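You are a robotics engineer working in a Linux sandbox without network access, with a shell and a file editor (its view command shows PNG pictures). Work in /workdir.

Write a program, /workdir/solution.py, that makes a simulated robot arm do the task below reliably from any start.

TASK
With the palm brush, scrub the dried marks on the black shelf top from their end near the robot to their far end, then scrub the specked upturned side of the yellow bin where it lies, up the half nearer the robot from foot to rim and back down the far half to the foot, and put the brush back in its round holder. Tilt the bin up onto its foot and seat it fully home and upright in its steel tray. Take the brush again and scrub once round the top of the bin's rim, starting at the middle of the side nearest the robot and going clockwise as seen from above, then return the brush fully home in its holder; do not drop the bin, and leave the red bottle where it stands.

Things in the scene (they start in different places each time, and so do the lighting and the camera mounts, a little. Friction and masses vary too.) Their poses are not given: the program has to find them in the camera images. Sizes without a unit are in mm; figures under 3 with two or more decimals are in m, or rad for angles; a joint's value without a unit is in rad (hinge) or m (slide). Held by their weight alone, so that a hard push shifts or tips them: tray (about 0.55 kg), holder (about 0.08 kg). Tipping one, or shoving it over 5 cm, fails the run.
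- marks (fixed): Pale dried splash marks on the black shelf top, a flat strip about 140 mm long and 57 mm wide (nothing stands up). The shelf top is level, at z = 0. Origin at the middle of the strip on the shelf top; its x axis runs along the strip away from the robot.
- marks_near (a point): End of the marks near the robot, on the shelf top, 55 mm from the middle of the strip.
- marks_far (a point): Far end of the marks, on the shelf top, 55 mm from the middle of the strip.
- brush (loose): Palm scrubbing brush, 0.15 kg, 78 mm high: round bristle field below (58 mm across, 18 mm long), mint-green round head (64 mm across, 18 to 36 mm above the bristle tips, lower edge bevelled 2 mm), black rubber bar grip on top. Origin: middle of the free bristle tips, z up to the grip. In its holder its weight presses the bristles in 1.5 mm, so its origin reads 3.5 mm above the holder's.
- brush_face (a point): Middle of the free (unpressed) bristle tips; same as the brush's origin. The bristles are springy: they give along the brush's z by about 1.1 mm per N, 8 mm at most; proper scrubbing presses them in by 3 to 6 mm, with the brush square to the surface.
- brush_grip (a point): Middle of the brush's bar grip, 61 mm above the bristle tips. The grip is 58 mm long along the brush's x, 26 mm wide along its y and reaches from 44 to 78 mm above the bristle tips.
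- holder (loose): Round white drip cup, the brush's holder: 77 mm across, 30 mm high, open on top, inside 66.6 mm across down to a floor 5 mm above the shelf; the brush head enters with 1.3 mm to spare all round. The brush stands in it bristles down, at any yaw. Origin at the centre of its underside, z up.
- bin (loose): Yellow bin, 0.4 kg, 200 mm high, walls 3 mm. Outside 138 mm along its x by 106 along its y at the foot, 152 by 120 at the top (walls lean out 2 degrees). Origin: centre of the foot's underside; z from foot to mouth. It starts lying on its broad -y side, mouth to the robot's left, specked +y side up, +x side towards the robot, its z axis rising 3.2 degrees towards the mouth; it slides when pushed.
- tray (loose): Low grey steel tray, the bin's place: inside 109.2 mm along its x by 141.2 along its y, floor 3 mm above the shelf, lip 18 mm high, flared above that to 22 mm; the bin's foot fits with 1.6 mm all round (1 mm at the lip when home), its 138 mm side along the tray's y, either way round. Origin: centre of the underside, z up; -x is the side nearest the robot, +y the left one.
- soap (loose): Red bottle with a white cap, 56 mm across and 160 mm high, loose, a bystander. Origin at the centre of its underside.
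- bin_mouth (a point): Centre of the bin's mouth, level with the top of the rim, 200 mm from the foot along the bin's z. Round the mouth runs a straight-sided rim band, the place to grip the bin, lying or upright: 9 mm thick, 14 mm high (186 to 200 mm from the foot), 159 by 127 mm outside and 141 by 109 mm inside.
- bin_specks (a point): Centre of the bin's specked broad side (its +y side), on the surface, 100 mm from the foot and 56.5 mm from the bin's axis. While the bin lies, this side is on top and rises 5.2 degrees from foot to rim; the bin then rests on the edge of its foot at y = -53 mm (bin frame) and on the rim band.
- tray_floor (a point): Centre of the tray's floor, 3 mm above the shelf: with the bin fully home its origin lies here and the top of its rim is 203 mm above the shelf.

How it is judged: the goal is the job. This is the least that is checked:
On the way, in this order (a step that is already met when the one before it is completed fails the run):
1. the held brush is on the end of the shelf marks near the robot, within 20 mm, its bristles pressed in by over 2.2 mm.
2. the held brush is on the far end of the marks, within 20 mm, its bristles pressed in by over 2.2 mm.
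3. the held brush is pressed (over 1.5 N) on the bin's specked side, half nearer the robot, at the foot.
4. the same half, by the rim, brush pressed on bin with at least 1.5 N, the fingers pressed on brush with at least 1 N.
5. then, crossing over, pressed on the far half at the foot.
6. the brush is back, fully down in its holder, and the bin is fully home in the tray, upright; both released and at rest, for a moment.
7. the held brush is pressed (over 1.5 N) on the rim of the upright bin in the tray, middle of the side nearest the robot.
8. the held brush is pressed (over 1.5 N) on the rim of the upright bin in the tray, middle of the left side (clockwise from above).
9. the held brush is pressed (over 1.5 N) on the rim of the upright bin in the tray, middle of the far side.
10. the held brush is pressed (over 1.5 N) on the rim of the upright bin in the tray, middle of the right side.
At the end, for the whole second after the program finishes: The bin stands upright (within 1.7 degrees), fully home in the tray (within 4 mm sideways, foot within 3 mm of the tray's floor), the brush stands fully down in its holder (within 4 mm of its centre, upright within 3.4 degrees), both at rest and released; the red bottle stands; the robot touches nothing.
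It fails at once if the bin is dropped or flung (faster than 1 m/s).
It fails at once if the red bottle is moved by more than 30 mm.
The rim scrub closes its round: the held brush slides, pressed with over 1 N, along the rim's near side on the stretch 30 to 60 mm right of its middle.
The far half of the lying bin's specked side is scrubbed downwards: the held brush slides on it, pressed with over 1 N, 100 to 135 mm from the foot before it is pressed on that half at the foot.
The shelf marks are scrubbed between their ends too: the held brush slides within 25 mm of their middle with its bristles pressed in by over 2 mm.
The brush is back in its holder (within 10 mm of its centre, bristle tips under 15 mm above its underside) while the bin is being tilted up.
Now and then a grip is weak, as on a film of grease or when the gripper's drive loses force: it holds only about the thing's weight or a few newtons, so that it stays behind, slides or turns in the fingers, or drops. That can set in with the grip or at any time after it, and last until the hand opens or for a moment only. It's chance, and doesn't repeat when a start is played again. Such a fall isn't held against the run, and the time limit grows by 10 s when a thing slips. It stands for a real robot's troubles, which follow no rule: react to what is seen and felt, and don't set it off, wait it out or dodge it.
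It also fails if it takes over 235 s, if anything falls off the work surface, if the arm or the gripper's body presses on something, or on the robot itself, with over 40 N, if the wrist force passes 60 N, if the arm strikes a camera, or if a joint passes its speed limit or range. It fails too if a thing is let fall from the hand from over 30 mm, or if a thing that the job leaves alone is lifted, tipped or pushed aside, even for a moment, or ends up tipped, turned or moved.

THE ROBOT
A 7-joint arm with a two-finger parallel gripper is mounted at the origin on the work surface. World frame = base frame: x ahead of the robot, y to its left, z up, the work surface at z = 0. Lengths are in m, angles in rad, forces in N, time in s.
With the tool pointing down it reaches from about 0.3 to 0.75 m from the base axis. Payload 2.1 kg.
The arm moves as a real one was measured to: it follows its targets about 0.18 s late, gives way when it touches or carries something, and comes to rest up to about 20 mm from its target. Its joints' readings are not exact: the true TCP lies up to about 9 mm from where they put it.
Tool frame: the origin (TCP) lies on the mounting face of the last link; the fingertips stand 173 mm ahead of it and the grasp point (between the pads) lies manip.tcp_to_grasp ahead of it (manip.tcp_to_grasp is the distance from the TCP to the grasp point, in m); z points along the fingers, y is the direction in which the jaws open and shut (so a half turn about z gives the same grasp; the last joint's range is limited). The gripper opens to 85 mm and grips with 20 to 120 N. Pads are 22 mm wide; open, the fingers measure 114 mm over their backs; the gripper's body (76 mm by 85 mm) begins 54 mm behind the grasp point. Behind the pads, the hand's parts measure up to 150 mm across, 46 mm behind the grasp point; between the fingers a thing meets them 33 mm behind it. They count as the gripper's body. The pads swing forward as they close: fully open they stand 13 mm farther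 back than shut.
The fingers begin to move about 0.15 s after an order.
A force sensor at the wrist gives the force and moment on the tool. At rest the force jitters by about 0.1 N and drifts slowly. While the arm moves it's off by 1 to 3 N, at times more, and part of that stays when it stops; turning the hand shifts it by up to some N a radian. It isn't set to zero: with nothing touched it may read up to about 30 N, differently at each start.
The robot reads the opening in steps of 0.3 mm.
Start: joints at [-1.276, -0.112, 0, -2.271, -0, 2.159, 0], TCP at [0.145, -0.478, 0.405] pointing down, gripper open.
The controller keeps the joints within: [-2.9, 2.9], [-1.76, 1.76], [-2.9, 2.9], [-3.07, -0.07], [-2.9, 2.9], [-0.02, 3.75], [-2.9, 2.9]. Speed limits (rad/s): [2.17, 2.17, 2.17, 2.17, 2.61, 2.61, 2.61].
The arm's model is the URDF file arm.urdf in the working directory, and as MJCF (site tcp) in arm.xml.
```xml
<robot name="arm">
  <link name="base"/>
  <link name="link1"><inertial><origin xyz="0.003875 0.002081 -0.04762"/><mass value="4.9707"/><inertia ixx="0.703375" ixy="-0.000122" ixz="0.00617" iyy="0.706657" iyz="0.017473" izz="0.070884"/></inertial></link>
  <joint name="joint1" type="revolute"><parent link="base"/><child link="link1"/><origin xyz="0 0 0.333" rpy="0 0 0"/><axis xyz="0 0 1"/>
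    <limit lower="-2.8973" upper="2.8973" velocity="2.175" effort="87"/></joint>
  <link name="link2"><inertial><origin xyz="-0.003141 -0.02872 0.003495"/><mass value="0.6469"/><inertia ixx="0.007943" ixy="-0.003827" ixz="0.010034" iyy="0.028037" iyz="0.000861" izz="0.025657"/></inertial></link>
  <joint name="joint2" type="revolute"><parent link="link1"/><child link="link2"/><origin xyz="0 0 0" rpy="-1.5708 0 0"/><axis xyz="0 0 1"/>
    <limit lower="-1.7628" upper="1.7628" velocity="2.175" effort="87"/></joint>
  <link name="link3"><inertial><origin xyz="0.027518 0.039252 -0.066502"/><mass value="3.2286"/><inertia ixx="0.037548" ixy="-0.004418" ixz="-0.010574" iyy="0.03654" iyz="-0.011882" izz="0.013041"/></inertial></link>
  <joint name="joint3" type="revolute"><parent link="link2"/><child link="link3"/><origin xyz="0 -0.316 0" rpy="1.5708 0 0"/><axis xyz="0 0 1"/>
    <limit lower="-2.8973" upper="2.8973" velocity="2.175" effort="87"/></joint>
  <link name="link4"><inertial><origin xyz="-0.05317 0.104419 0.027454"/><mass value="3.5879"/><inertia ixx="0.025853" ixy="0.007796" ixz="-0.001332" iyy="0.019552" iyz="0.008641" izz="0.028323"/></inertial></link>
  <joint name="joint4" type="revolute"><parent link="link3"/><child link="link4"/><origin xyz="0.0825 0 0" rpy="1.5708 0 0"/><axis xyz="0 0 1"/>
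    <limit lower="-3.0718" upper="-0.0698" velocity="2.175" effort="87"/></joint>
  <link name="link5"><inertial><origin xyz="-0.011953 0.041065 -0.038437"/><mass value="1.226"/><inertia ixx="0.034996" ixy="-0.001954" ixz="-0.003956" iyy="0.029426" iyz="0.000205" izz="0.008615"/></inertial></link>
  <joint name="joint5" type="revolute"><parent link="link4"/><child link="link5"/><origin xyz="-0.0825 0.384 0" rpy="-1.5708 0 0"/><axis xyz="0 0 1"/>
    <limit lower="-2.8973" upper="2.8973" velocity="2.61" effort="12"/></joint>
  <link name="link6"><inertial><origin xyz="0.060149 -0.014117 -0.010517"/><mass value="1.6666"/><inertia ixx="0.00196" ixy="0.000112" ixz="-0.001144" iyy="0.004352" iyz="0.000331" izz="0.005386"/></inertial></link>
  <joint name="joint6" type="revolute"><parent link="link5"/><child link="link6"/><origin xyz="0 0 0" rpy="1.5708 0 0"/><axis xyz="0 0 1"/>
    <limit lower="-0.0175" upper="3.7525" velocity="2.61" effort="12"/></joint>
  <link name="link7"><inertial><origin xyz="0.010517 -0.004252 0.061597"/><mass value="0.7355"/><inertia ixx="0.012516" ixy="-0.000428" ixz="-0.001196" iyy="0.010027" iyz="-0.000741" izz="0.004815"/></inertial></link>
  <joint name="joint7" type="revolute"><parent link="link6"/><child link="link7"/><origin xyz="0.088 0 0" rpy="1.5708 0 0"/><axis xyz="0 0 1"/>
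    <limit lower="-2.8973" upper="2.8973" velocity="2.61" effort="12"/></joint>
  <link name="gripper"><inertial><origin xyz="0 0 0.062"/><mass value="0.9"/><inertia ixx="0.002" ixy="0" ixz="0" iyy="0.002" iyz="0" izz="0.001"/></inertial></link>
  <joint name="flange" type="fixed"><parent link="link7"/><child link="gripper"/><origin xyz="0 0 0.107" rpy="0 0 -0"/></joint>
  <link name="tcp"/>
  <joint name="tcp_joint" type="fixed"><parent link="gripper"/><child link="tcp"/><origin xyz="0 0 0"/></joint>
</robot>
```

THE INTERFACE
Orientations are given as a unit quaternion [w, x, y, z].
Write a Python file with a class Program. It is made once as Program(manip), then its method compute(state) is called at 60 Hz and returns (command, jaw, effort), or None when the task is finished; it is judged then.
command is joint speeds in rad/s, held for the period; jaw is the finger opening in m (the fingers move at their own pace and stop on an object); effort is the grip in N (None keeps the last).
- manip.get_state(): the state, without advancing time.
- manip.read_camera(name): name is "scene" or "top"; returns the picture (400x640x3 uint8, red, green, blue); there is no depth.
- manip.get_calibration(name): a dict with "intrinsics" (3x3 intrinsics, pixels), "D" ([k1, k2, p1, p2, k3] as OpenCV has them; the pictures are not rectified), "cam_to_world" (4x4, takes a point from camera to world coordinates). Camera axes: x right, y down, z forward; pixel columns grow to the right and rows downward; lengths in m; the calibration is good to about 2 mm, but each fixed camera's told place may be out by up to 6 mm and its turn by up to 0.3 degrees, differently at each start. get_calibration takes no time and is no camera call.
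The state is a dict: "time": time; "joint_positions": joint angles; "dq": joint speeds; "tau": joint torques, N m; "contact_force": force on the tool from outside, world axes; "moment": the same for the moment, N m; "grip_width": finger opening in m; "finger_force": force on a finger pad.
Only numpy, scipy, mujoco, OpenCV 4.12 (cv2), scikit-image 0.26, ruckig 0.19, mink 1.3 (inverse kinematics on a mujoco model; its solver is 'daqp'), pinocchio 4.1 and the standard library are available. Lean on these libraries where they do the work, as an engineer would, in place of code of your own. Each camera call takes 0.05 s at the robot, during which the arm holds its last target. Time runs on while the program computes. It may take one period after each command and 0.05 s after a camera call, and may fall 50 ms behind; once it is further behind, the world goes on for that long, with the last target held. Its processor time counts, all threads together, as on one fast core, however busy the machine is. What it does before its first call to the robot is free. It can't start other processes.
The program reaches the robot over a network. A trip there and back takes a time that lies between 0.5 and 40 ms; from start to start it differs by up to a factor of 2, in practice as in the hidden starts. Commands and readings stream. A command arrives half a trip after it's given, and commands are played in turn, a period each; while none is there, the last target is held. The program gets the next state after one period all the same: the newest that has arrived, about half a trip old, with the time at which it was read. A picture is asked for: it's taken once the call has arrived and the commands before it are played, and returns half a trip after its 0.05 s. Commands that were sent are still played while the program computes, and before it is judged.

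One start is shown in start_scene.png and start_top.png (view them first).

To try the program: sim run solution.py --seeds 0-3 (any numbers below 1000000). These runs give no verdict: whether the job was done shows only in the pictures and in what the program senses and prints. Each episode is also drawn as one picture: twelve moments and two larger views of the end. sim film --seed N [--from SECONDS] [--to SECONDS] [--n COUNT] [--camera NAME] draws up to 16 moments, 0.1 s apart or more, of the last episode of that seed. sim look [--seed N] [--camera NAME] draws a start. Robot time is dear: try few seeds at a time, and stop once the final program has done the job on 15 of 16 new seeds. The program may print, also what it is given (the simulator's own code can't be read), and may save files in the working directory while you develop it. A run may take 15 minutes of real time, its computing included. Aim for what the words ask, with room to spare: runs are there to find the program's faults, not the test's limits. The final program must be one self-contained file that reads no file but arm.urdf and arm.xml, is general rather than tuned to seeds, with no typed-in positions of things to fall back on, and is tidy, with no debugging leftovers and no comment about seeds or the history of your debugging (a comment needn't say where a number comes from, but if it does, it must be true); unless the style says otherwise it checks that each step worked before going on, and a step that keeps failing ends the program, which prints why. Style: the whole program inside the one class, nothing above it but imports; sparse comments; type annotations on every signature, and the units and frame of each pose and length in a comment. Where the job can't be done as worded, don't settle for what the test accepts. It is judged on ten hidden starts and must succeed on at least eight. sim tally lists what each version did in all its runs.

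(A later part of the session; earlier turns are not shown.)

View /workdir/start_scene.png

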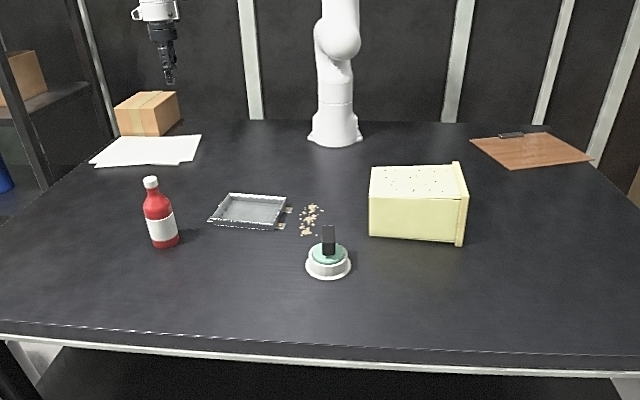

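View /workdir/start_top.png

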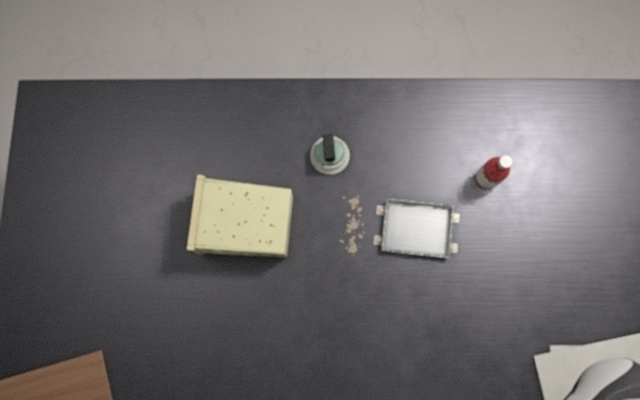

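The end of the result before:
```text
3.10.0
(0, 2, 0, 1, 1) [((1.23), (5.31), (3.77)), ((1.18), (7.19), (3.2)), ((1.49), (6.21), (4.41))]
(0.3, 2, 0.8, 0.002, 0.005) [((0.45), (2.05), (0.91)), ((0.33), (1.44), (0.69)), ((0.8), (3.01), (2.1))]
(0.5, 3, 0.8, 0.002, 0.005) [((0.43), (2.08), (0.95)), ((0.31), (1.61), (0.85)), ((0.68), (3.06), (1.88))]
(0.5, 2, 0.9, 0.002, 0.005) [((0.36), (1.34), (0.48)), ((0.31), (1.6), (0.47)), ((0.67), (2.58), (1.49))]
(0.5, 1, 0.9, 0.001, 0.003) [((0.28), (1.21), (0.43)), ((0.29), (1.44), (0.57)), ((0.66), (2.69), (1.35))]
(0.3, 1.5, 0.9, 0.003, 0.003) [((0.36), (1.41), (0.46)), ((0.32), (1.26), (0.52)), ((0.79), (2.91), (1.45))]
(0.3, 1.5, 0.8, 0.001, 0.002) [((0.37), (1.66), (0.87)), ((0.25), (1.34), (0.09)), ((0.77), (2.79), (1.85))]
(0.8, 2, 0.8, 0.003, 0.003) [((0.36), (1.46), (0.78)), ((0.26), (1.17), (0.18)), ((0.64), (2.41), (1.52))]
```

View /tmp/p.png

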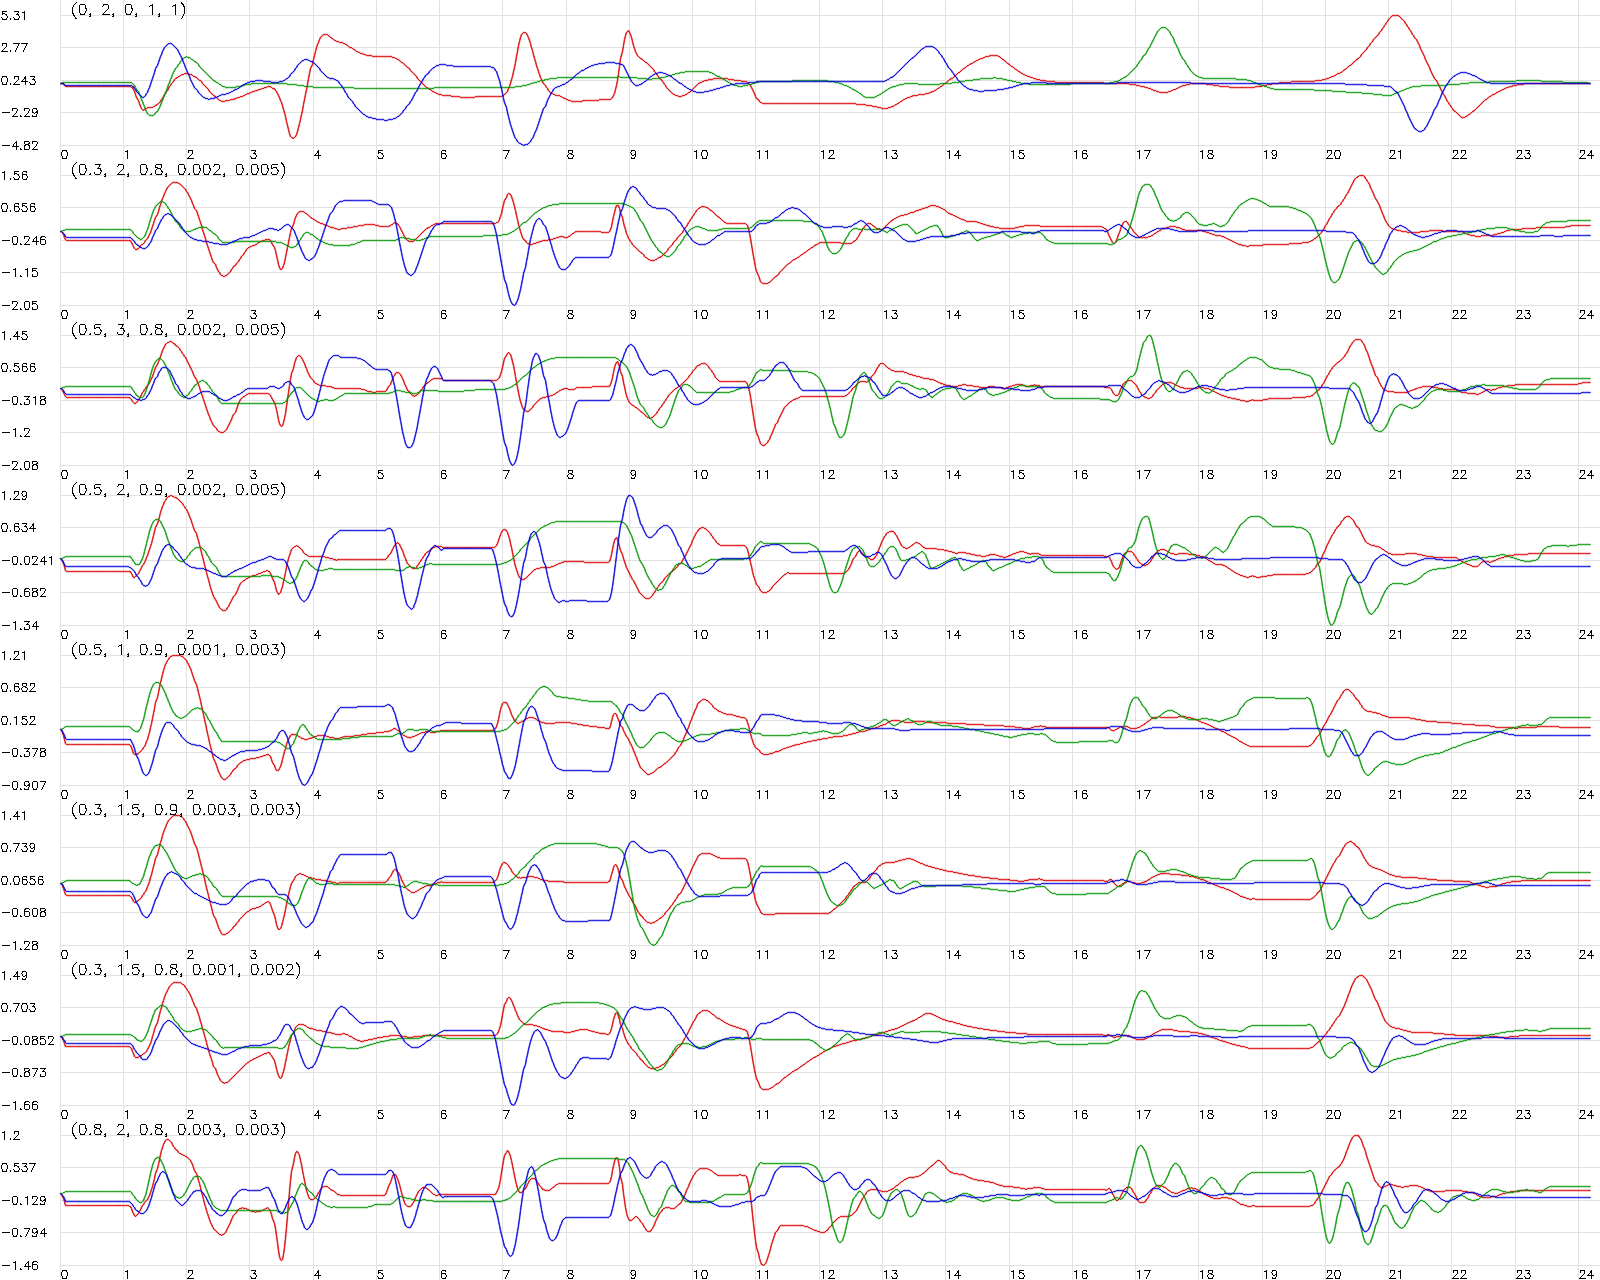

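```bash
cd /workdir/dev; python3 - <<'E'
from util import *
out=[]
for i in (4,6,11,18,21,22):
    d=load(i); row=[]
    for c,sl in (('top',np.s_[100:310,140:560]),('scene',np.s_[120:330,110:530])):
        im=np.mean(d[c],0)[sl]; R,G,B=im.transpose(2,0,1); L=im.mean(2)
        row+= [np.clip(np.dstack([(G-R)*6,(G-B-np.maximum(R-G,0))*4,(R-B)*4]),0,255)]
    out.append(np.hstack(row))
a=np.vstack([np.hstack(out[i:i+2]) for i in (0,2,4)]).astype(np.uint8)
z=[]
for i in (4,11,21,22):
    d=load(i); r=[]
    for c in ('top','scene'):
        im=np.mean(d[c],0); m=cv2.GaussianBlur(im[...,1]-im[...,0],(0,0),5); y,x=np.unravel_index(m.argmax(),m.shape)
        r.append(cv2.resize(im[y-40:y+30,x-35:x+35,::-1].astype(np.uint8),(420,420),interpolation=cv2.INTER_NEAREST))
    z.append(np.vstack(r))
cv2.imwrite('/tmp/a.png',np.vstack([a,np.hstack(z)]))
E
```

View /tmp/a.png

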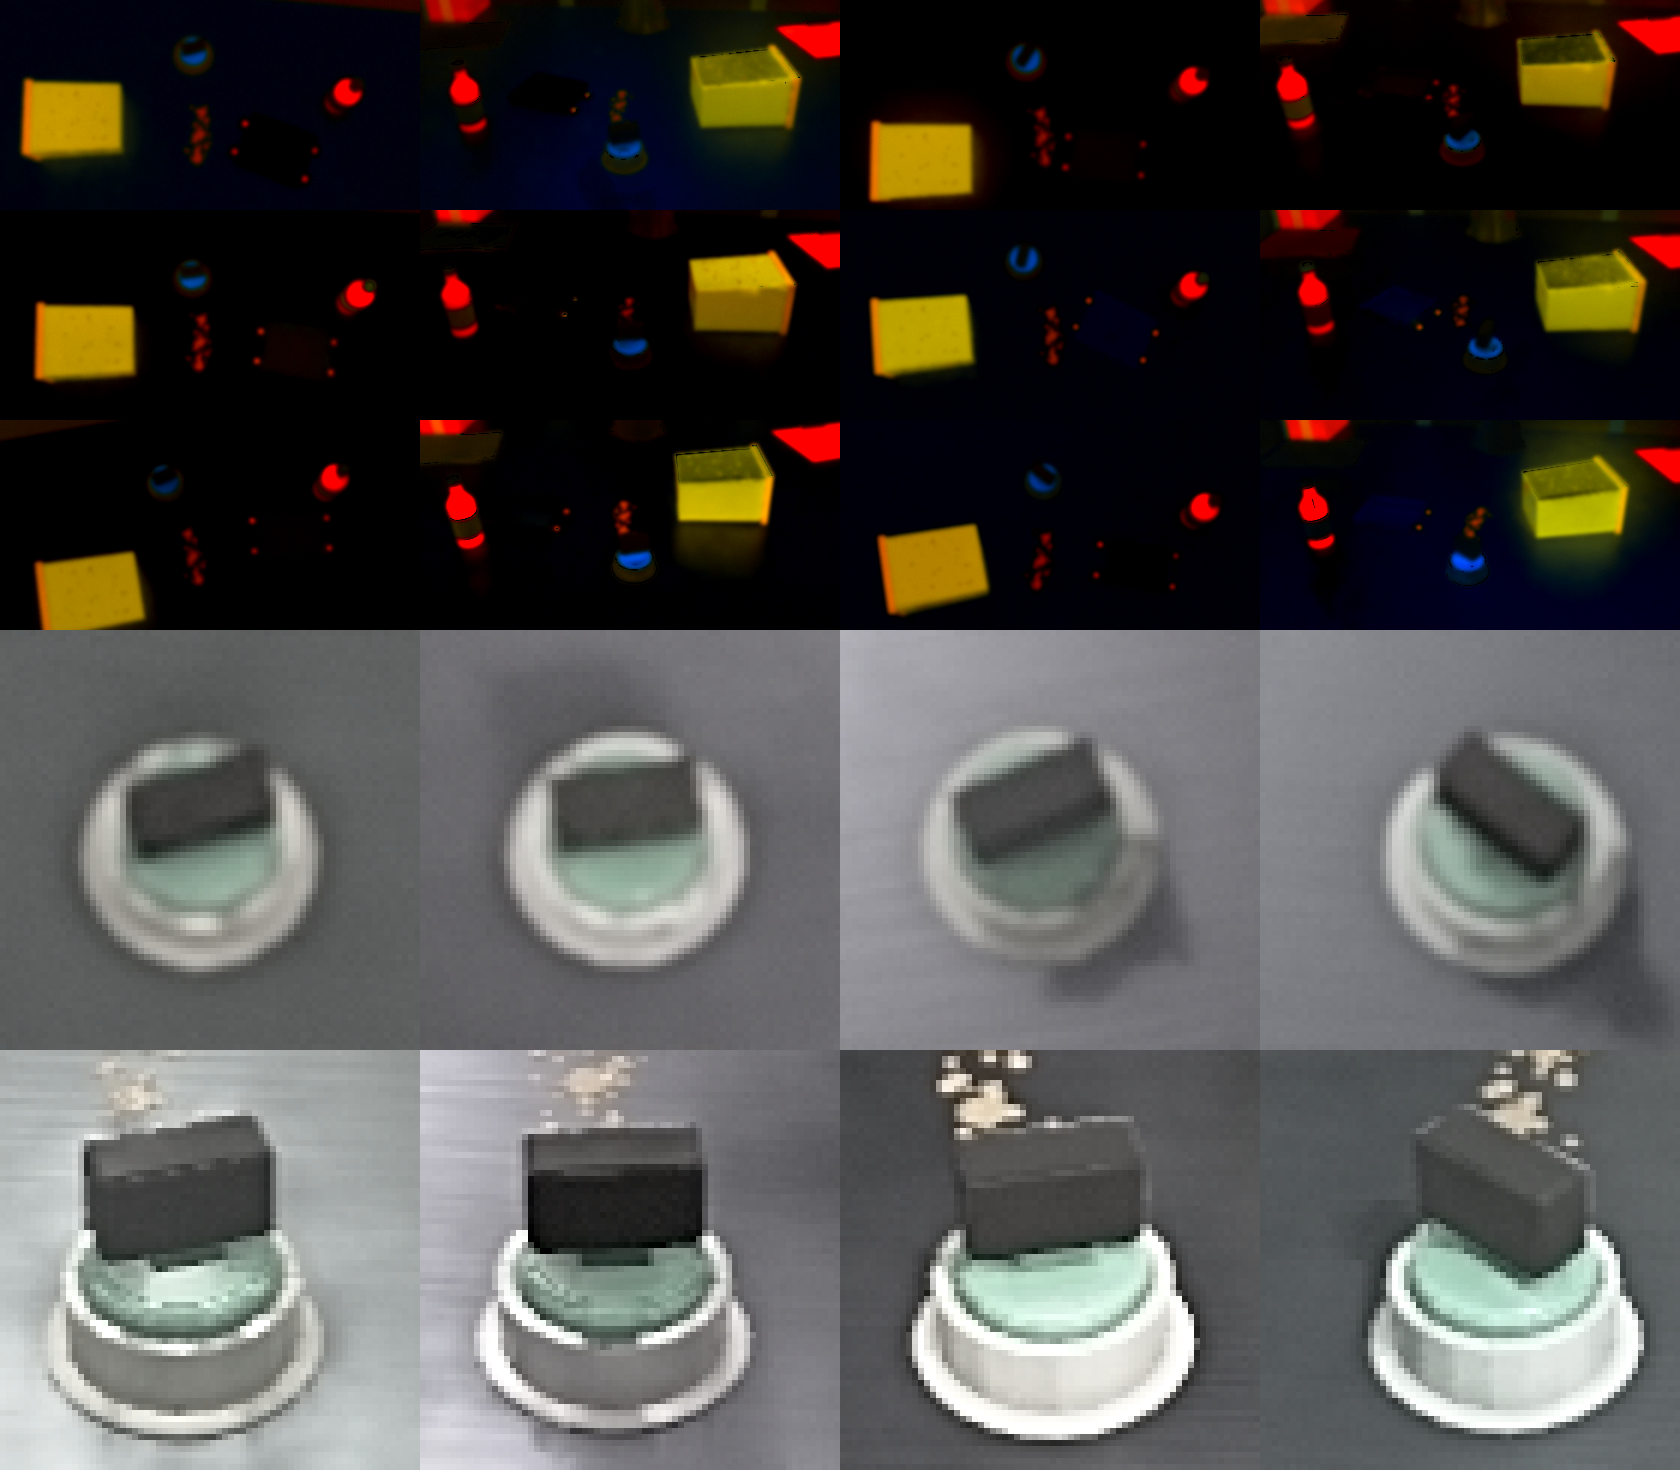

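```bash
cd /workdir/dev; cat > per.py <<'E'
import numpy as np, cv2
from scipy.optimize import least_squares
from scipy.spatial.transform import Rotation
from scipy.ndimage import gaussian_filter1d
class Per:
    def __init__(self, manip):
        self.manip=manip
        self.cal={c:manip.get_calibration(c) for c in ('top','scene')}
        self.eye={c:np.array(k['cam_to_world']) for c,k in self.cal.items()}
        box,disc=self.box,self.disc
        self.BIN=[(np.vstack([box(.138,.106,0),box(.151,.119,.186)]),'light'),(box(.159,.127,.186,.2),'light')]
        self.HOLDER=[(disc(.0455,0,.002),'light'),(disc(.0385,0.002,.03),None)]
        self.BRUSH=[(disc(.032,.019,.036),'mint'),(box(.058,.026,.044,.078),'dark')]
        self.TRAY=[(box(.1225,.1545,.022),'light')]
    @staticmethod
    def box(x,y,*zs): return np.array([[i*x/2,j*y/2,z] for z in zs for i,j in ((1,1),(-1,1),(-1,-1),(1,-1))])
    @staticmethod
    def disc(r,*zs):
        a=np.linspace(0,2*np.pi,40,endpoint=False); return np.array([[r*np.cos(t),r*np.sin(t),z] for z in zs for t in a])
    @staticmethod
    def pose(p=(0,0,0),r=(0,0,0)):
        T=np.eye(4);T[:3,:3]=cv2.Rodrigues(np.array(r,float))[0];T[:3,3]=p;return T
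    @staticmethod
    def apply(T,P): return np.asarray(P)@T[:3,:3].T+T[:3,3]
    def project(self,c,P,eye=None):
        W=np.linalg.inv(self.eye[c] if eye is None else eye)
        return cv2.projectPoints(self.apply(W,P).reshape(-1,3),np.zeros(3),np.zeros(3),self.cal[c]['intrinsics'],self.cal[c]['D'])[0][:,0]
    def on_plane(self,c,uv,z):
        n=cv2.undistortPoints(np.array(uv,float).reshape(-1,1,2),self.cal[c]['intrinsics'],self.cal[c]['D'])[:,0]
        d=np.c_[n,np.ones(len(n))]@self.eye[c][:3,:3].T;o=self.eye[c][:3,3]
        return o+d*((z-o[2])/d[:,2:])
    def look(self,cams=('top','scene'),frames=2):
        V={}
        for c in cams:
            R,G,B=cv2.split(np.mean([self.manip.read_camera(c) for _ in range(frames)],0,dtype=np.float32))
            L=.3*R+.59*G+.11*B
            V[c]=dict(light=L,dark=-L,mint=3*(G-R),tan=R-B,yellow=G-B-2*np.maximum(R-G-10,0),red=R-2*G+B*0)
        return V
    @staticmethod
    def sample(im,uv):
        uv=uv.astype(np.float32); return cv2.remap(im,uv[...,0],uv[...,1],cv2.INTER_CUBIC,borderMode=cv2.BORDER_REPLICATE)
    def blob(self,mask):
        n,lab,st,_=cv2.connectedComponentsWithStats(mask.astype(np.uint8))
        if n<2: return np.zeros((0,2))
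        return np.argwhere(lab==1+st[1:,4].argmax())[:,::-1]
    def edges(self,V,c,parts,T,reach):
        uvs=[self.project(c,self.apply(T,v)).astype(np.float32) for v,_ in parts]
        hulls=[cv2.convexHull(u,returnPoints=False)[:,0] for u in uvs]
        depth=[np.linalg.norm(self.apply(T,v).mean(0)-self.eye[c][:3,3]) for v,_ in parts]
        out=[];s=np.arange(-reach-2,reach+2.01,.5)
        for k,((v,sig),u,h) in enumerate(zip(parts,uvs,hulls)):
            if sig is None: continue
            h2=np.r_[h,h[0]];arc=np.r_[0,np.cumsum(np.linalg.norm(np.diff(u[h2],axis=0),axis=1))]
            at=np.arange(1,arc[-1],2.);seg=np.searchsorted(arc,at)-1
            f=((at-arc[seg])/np.diff(arc)[seg])[:,None]
            P=v[h2[seg]]*(1-f)+v[h2[seg+1]]*f
            t=u[h2[seg+1]]-u[h2[seg]];n=np.c_[t[:,1],-t[:,0]]/np.linalg.norm(t,axis=1,keepdims=True)
            uv=self.project(c,self.apply(T,P));ok=np.ones(len(P),bool)
            for j,(uj,hj) in enumerate(zip(uvs,hulls)):
                if j!=k and (depth[j]<depth[k] or parts[j][1]==sig):
                    ok&=np.array([cv2.pointPolygonTest(uj[hj],tuple(p),True)<-1 for p in uv])
            prof=self.sample(V[c][sig],uv[:,None]+s[:,None]*n[:,None])
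            g=-2*gaussian_filter1d(prof,1.2,axis=1,order=1)
            i=3+(g*np.exp(-.5*(s/reach)**2))[:,3:-3].argmax(1);r=np.arange(len(P))
            a,b,d=g[r,i-1],g[r,i],g[r,i+1]
            off=s[i]+.25*np.clip((a-d)/np.minimum(a-2*b+d,-1e-6),-2,2)
            good=(b>4)&(abs(off)<reach)
            if parts is self.BIN:
                y=self.sample(V[c]['yellow'],uv[:,None]+(off[:,None]+[-3,4])[...,None]*n[:,None]);good&=y[:,0]>y[:,1]+5
            out.append(np.c_[P,n,((uv+off[:,None]*n)*n).sum(1),np.minimum(b/15,1)*good][ok])
        return np.vstack(out)
    def fit(self,V,things,sigma,reaches=(6,3,2),eyes=None):
        x=np.zeros(len(sigma));sigma=np.array(sigma)
        def res(x,E):
            r=[x/sigma*.3]
            for (c,k),e in E.items():
                uv=self.project(c,self.apply(things[k][1](x),e[:,:3]),eyes(x)[c] if eyes else None)
                d=((uv*e[:,3:5]).sum(1)-e[:,5])
                r.append(.5*e[:,6]*d/(1+(d/.8)**2)**.25)
            return np.concatenate(r)
        for reach in reaches:
            if eyes: self.eye=eyes(x)
            E={(c,k):self.edges(V,c,p,f(x),reach) for c in V for k,(p,f) in enumerate(things)}
            x=least_squares(res,x,args=(E,),x_scale=sigma,max_nfev=5,ftol=1e-3).x
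        if eyes: self.eye=eyes(x)
        self.E=E;Q={}
        for (c,k),e in E.items():
            d=(self.project(c,self.apply(things[k][1](x),e[:,:3]))*e[:,3:5]).sum(1)-e[:,5];g=(e[:,6]>0)&(abs(d)<1)
            Q[c,k]=(round(g.mean(),2),round(-d[g].mean(),2),round(d[g].std(),2))
        return x,Q
    def plan_view(self,im,z):
        X,Y=np.meshgrid(np.arange(.25,.85,.002),np.arange(-.5,.5,.002),indexing='ij')
        P=np.dstack([X,Y,X*0+z]);s=P[::1,::1]
        return self.sample(im,self.project('top',P).reshape(*X.shape,2)),P
    def find_tray(self,V):
        tan,P=self.plan_view(V['top']['tan'],.004);L,_=self.plan_view(V['top']['light'],.02)
        spot=np.clip(cv2.GaussianBlur(tan,(0,0),1.5)-cv2.GaussianBlur(tan,(0,0),5),0,6)
        gx,gy=np.gradient(cv2.GaussianBlur(L,(0,0),.8))
        best=(-1,)
        def at(im,d): return np.roll(im,tuple(-np.round(d[:2]/.002).astype(int)),(0,1))
        for yaw in np.radians(np.arange(-90,90,3)):
            T=self.pose(r=(0,0,yaw))
            sc=np.min([at(spot,d) for d in self.apply(T,self.box(.07,.168,0))],0)
            sc=sc*np.min([at(spot,d)<1.5 for d in self.apply(T,self.box(0.02,.168,0))],0)
            if sc.max()>best[0]: best=(sc.max(),yaw,P.reshape(-1,3)[sc.argmax()])
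        return self.pose(best[2]*[1,1,0],(0,0,best[1])),best[0]
    def survey(self):
        V=self.V=self.look(frames=3);top=V['top']
        (cx,cy),(w,h),a=cv2.minAreaRect(self.on_plane('top',self.blob(top['yellow']>25),.11)[:,:2].astype(np.float32))
        yaw=(np.radians(a)+np.pi/4)%(np.pi/2)-np.pi/4
        lying=self.pose((0,-.1,0))@self.pose(r=(0,0,np.pi))@self.pose(r=(np.pi/2-np.radians(3.2),0,0))@self.pose((0,.053,0))
        Tb=self.pose((cx,cy,0),(0,0,yaw))@lying
        m=cv2.GaussianBlur(top['mint'],(0,0),8);h=self.on_plane('top',np.unravel_index(m.argmax(),m.shape)[::-1],.04)[0]*[1,1,0]
        Tt,sc=self.find_tray(V)
        def flat(T,i): return lambda x:self.pose(T[:3,3]+[x[i],x[i+1],0],(0,0,x[i+2]))@self.pose(-T[:3,3])@T
        Ts=[]
        for parts,T in ((self.BIN,Tb),(self.HOLDER,self.pose(h)),(self.TRAY,Tt)):
            x,_=self.fit({'top':top},[(parts,flat(T,0))],[.02,.02,.1],(8,4) if parts is not self.TRAY else (3,));Ts.append(flat(T,0)(x))
        told=dict(self.eye)
        eyes=lambda x:{c:told[c]@self.pose(x[9+6*i:12+6*i],x[12+6*i:15+6*i]) for i,c in enumerate(told)}
        sig=[.02,.02,.1]*3+([.003]*3+[.0025]*3)*2
        th=[(p,flat(T,3*i)) for i,(p,T) in enumerate(zip((self.BIN,self.HOLDER,self.TRAY),Ts))]
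        self.fit(V,th[:1],sig,(7,),eyes); told_=dict(self.eye)
        x,Q=self.fit(V,th,sig,(6,3,2,2),eyes)
        self.Ts=[f(x) for _,f in th]
        return x,Q,sc
E
cat > t1.py <<'E'
from util import *
from per import Per
import time,itertools
np.set_printoptions(precision=1,suppress=True,linewidth=200)
class M:
    def __init__(s,i): s.d=load(i);s.k=itertools.count()
    def get_calibration(s,c): return s.d[c+'_cal']
    def read_camera(s,c): return s.d[c][next(s.k)%3]
if __name__=='__main__':
  tiles=[]
  for i in range(24):
    m=M(i);p=Per(m);t=time.process_time();x,Q,sc=p.survey()
    print(i,'%.1fs'%(time.process_time()-t),round(sc,1),[(T[:2,3]*1e3,round(np.degrees(np.arctan2(T[1,0],T[0,0])))) for T in p.Ts],x[9:]*1e3,'\n    ',list(Q.values()))
    if i in (4,11,15,21,6,18):
      r=[]
      for c in ('top','scene'):
        im=cv2.resize(m.d[c][0][...,::-1],None,fx=3,fy=3,interpolation=cv2.INTER_CUBIC)
        for k,T in enumerate(p.Ts):
            e=p.E[c,k]
            for u,w in zip(p.project(c,p.apply(T,e[:,:3])),e[:,6]): cv2.circle(im,tuple(np.round((u*3+1)*8).astype(int)),8,(0,0,255) if w else (255,0,0),-1,cv2.LINE_AA,3)
        r.append(im[390:930,420:1500])
      tiles.append(np.hstack(r))
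  cv2.imwrite('/tmp/a.png',np.vstack(tiles[:3]));cv2.imwrite('/tmp/b.png',np.vstack(tiles[3:]))
E
OMP_NUM_THREADS=1 python3 t1.py | sed 's/np.float64//g;s/array//g;s/[()]//g'
```

View /tmp/a.png

```text
0 1.0s 6.0 [[498.4, 134.1], -178, [672.6,  -9.3], -2, [ 501.3, -258.3], -22] [-0.2  5.3 -1.9  0.1  1.7 -3.7 -0.9  4.3 -4.2 -3.1  0.6  4.2] 
     [0.8, 0.01, 0.28, 0.92, 0.5, 0.26, 0.95, 0.05, 0.22, 0.84, -0.14, 0.47, 1.0, 0.36, 0.24, 1.0, 0.14, 0.28]
1 0.9s 6.0 [[438.1, 127.5], 178, [665.6,  47.1], -5, [ 468.5, -196.5], -14] [ 0.9  2.4 -6.   4.7  5.9 -3.2  1.1 -3.1 -5.9  1.9  0.4  4.1] 
     [0.81, 0.05, 0.27, 0.95, 0.41, 0.24, 0.89, 0.04, 0.19, 0.63, -0.25, 0.46, 1.0, 0.31, 0.19, 0.99, 0.06, 0.23]
2 0.8s 6.0 [[507.1, 143.1], 176, [655.7,  -3.6], -9, [ 476.3, -203.8], -10] [ 1.1  3.8  3.5 -2.9 -1.2 -0.9  0.3  1.4 -3.3  3.8 -1.8  5.7] 
     [0.8, -0.04, 0.18, 0.98, 0.46, 0.3, 1.0, 0.06, 0.26, 0.97, -0.18, 0.5, 1.0, 0.27, 0.25, 0.99, 0.05, 0.28]
3 0.9s 6.0 [[447.9, 142.8], 179, [644.2, -10.7], 2, [ 471.1, -215.2], -1] [-0.8  0.9 -8.6 -4.2 -2.3 -3.1 -1.3 -5.7 -6.7 -1.3  1.1  3.4] 
     [0.68, -0.1, 0.39, 0.85, 0.6, 0.17, 0.95, 0.28, 0.21, 0.88, -0.2, 0.37, 0.94, 0.49, 0.22, 0.91, 0.19, 0.25]
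4 0.9s 6.0 [[502.9, 158.3], -173, [681.9,  11.2], 8, [ 471.3, -197.3], -16] [-1.6  1.1 -7.3  1.1  0.4 -5.5 -1.7  2.4 -1.7 -0.7  3.1  2.9] 
     [0.83, 0.0, 0.24, 1.0, 0.34, 0.26, 0.93, 0.07, 0.32, 0.93, -0.13, 0.49, 1.0, 0.03, 0.16, 0.95, 0.17, 0.28]
5 0.9s 6.0 [[460.6, 130.3], 173, [679.5,  33.9], 2, [ 474.4, -183.7], -4] [ 0.9 -1.2 -5.7 -1.   0.6 -2.9  1.  -1.3 -1.1 -2.   0.8  5.1] 
     [0.7, -0.07, 0.29, 0.95, 0.55, 0.19, 0.99, 0.05, 0.21, 0.95, -0.07, 0.53, 1.0, 0.44, 0.24, 0.97, 0.11, 0.27]
6 0.9s 6.0 [[430.5, 111.5], -177, [666.5,  -6.6], 2, [ 449.3, -187.5], -5] [-1.7  2.1 -6.2  1.7  3.3 -1.9 -1.8 -1.4 -4.5  0.3 -1.1  1.9] 
     [0.98, -0.07, 0.36, 0.95, 0.42, 0.36, 0.89, 0.15, 0.24, 0.67, -0.16, 0.32, 0.97, -0.03, 0.23, 0.97, 0.19, 0.29]
7 0.9s 6.0 [[506.3, 148.4], -163, [670.5,  42.2], -2, [ 463. , -224.1], -12] [-0.8  0.4 -1.  -0.9 -0.9  0.7 -0.9  1.  -0.3 -0.3 -1.6  0.6] 
     [0.99, -0.02, 0.23, 1.0, 0.31, 0.15, 0.96, 0.02, 0.21, 0.99, -0.21, 0.43, 1.0, 0.29, 0.19, 0.98, 0.04, 0.31]
8 0.9s 6.0 [[453.1, 136. ], -172, [661.2,  48.8], 4, [ 463.7, -243.9], -15] [-1.7  1.8  3.5  2.8 -1.2 -1.8 -1.9 -0.1 -1.   3.5  2.5 -3.1] 
     [1.0, 0.11, 0.21, 1.0, 0.37, 0.26, 0.96, -0.02, 0.28, 0.91, -0.26, 0.39, 1.0, 0.2, 0.2, 0.94, 0.05, 0.32]
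9 0.9s 6.0 [[455.3, 144.5], -169, [683.2,  -6.4], 0, [ 450.5, -193. ], -6] [ 0.1  5.7 -3.  -0.7  1.5 -3.2 -0.7  1.8 -6.7  1.  -0.8  6.4] 
     [0.92, -0.19, 0.36, 0.97, 0.41, 0.29, 0.98, 0.03, 0.27, 0.98, -0.11, 0.47, 1.0, 0.3, 0.27, 0.98, 0.06, 0.3]
10 0.8s 6.0 [[440. , 147.5], -165, [686.2, -13.1], 3, [ 483.4, -199.8], -2] [-2.   2.9 -5.8  1.7  1.1 -3.2 -2.4 -1.1 -5.2  0.7 -0.7  3.8] 
     [0.97, -0.16, 0.36, 0.98, 0.45, 0.27, 0.88, -0.02, 0.21, 0.81, -0.15, 0.48, 1.0, 0.29, 0.21, 1.0, 0.12, 0.3]
11 0.9s 6.0 [[477.1, 130.5], -174, [644.2,   8.3], -3, [ 485.5, -240.5], -6] [-0.8  1.6 -2.2  2.1  1.6 -3.5 -0.8 -0.4 -2.5  0.5  3.5 -0.6] 
     [0.98, -0.02, 0.36, 1.0, 0.45, 0.27, 0.98, 0.08, 0.29, 0.98, -0.23, 0.43, 1.0, 0.15, 0.11, 0.96, 0.13, 0.27]
12 0.8s 6.0 [[466.8, 159.8], 176, [653.7,  49.4], 8, [ 454.8, -233.7], -15] [ 0.9 -0.3  1.5 -2.2 -2.  -2.5  0.9 -1.7 -0.7  4.1  3.4  1.2] 
     [0.9, 0.1, 0.24, 0.93, 0.37, 0.28, 0.91, -0.0, 0.2, 0.75, -0.21, 0.43, 1.0, 0.29, 0.24, 0.99, 0.12, 0.33]
13 0.9s 6.0 [[468.3, 111.1], -175, [680.5,  41.4], 11, [ 452. , -222.9], -16] [ 0.3  4.  -1.8 -3.1  0.  -1.7 -0.1  0.7 -5.2  1.8  1.3  0.9] 
     [0.71, -0.17, 0.23, 1.0, 0.37, 0.23, 1.0, 0.08, 0.22, 0.96, -0.1, 0.45, 1.0, 0.32, 0.3, 0.99, 0.1, 0.3]
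14 0.9s 6.0 [[443. , 143.6], 179, [676.,   3.], -12, [ 483.8, -197.6], -13] [ 3.1 -1.5  0.7 -4.3 -1.8 -1.1  3.3 -1.3  0.5  1.9 -0.4  7.5] 
     [0.85, 0.13, 0.37, 0.98, 0.33, 0.29, 0.91, 0.09, 0.21, 0.92, -0.29, 0.39, 1.0, 0.26, 0.28, 0.96, 0.08, 0.39]
15 0.8s 6.0 [[458.5, 114.6], -164, [672.6,  35.5], 4, [ 480.9, -183.3], -3] [ 2.3 -0.   3.1 -2.1 -0.3  0.6  2.5 -1.5 -0.4  1.9 -2.   5.4] 
     [0.98, 0.06, 0.25, 1.0, 0.28, 0.3, 0.87, -0.03, 0.25, 0.9, -0.24, 0.42, 0.97, 0.23, 0.27, 0.96, 0.14, 0.35]
16 0.8s 6.0 [[482.1, 111.2], 179, [668.7,   6. ], -1, [ 459.1, -201.7], -1] [-1.8 -0.6  6.1  1.6 -4.4 -2.6 -2.4 -2.7  0.9  3.1  0.3  3.3] 
     [1.0, 0.06, 0.22, 0.98, 0.4, 0.21, 0.91, -0.1, 0.26, 0.93, -0.22, 0.47, 1.0, 0.36, 0.29, 0.97, 0.11, 0.39]
17 0.9s 6.0 [[470.3, 143.2], 176, [676.5, -12.8], 3, [ 449.2, -177.2], -25] [ 2.1 -4.4 -8.2 -3.2  0.  -3.9  2.4 -5.7 -0.2 -0.3  3.5  4.7] 
     [0.73, -0.25, 0.29, 0.9, 0.57, 0.18, 0.99, 0.06, 0.26, 0.9, -0.01, 0.5, 1.0, 0.47, 0.28, 1.0, 0.15, 0.37]
18 0.9s 6.0 [[487.5, 144.3], -172, [661.3,  28.2], 1, [ 503.7, -188.3], -25] [-1.6  3.6 -9.   1.7  2.3 -1.9 -1.9 -1.8 -7.   3.9 -0.5  1.1] 
     [0.82, 0.02, 0.32, 0.88, 0.38, 0.34, 0.89, 0.12, 0.29, 0.72, -0.24, 0.36, 1.0, 0.11, 0.15, 0.96, 0.09, 0.34]
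19 0.8s 6.0 [[463.7, 129.8], -165, [662.6,  47.7], 1, [ 475.6, -206.9], -10] [ 1.9  1.4 -1.8 -2.   0.4  0.1  1.8  2.5 -1.2 -0.8 -0.1  2.3] 
     [1.0, 0.01, 0.22, 1.0, 0.28, 0.18, 0.9, -0.12, 0.33, 0.97, -0.21, 0.41, 1.0, 0.27, 0.24, 0.98, 0.04, 0.31]
20 0.9s 6.0 [[493.5,  97.7], 174, [655. ,   3.5], -8, [ 467.7, -257.6], -5] [-1.3  2.3  4.3  0.9 -0.2 -0.1 -1.4  1.7 -0.6  2.5  0.4 -2.1] 
     [1.0, 0.08, 0.19, 1.0, 0.33, 0.21, 0.92, -0.13, 0.29, 0.95, -0.22, 0.5, 1.0, 0.21, 0.17, 0.93, 0.08, 0.31]
21 0.8s 6.0 [[443.1, 118.5], -180, [675.7,  22.6], 8, [ 504. , -240.5], -8] [ 4.1 -1.4 -6.6 -9.7 -0.4 -2.3  4.1 -0.  -2.  -0.8  1.4  7.1] 
     [0.85, -0.12, 0.35, 0.95, 0.36, 0.26, 0.94, 0.19, 0.2, 0.92, -0.25, 0.4, 0.92, 0.33, 0.25, 0.97, 0.1, 0.32]
22 0.9s 6.0 [[459.2, 108.2], -165, [657. , -12.3], -13, [ 474.1, -231.4], -6] [-1.2  2.3  2.  -0.5 -2.7 -1.8 -1.7  0.2 -2.1  0.4 -0.   2.7] 
     [0.97, 0.09, 0.19, 0.98, 0.33, 0.23, 0.97, -0.05, 0.21, 0.98, -0.31, 0.39, 1.0, 0.24, 0.17, 0.97, 0.08, 0.29]
23 0.9s 6.0 [[470.7, 141.3], -170, [673.4,  20.4], 8, [ 450.6, -223.9], -16] [-2.2  2.7  0.9 -0.  -1.8 -3.1 -2.9  1.4 -1.9  2.5  0.1  3.4] 
     [0.98, 0.03, 0.24, 0.98, 0.21, 0.23, 0.85, 0.04, 0.25, 0.93, -0.22, 0.42, 1.0, 0.2, 0.21, 0.96, 0.09, 0.34]
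```

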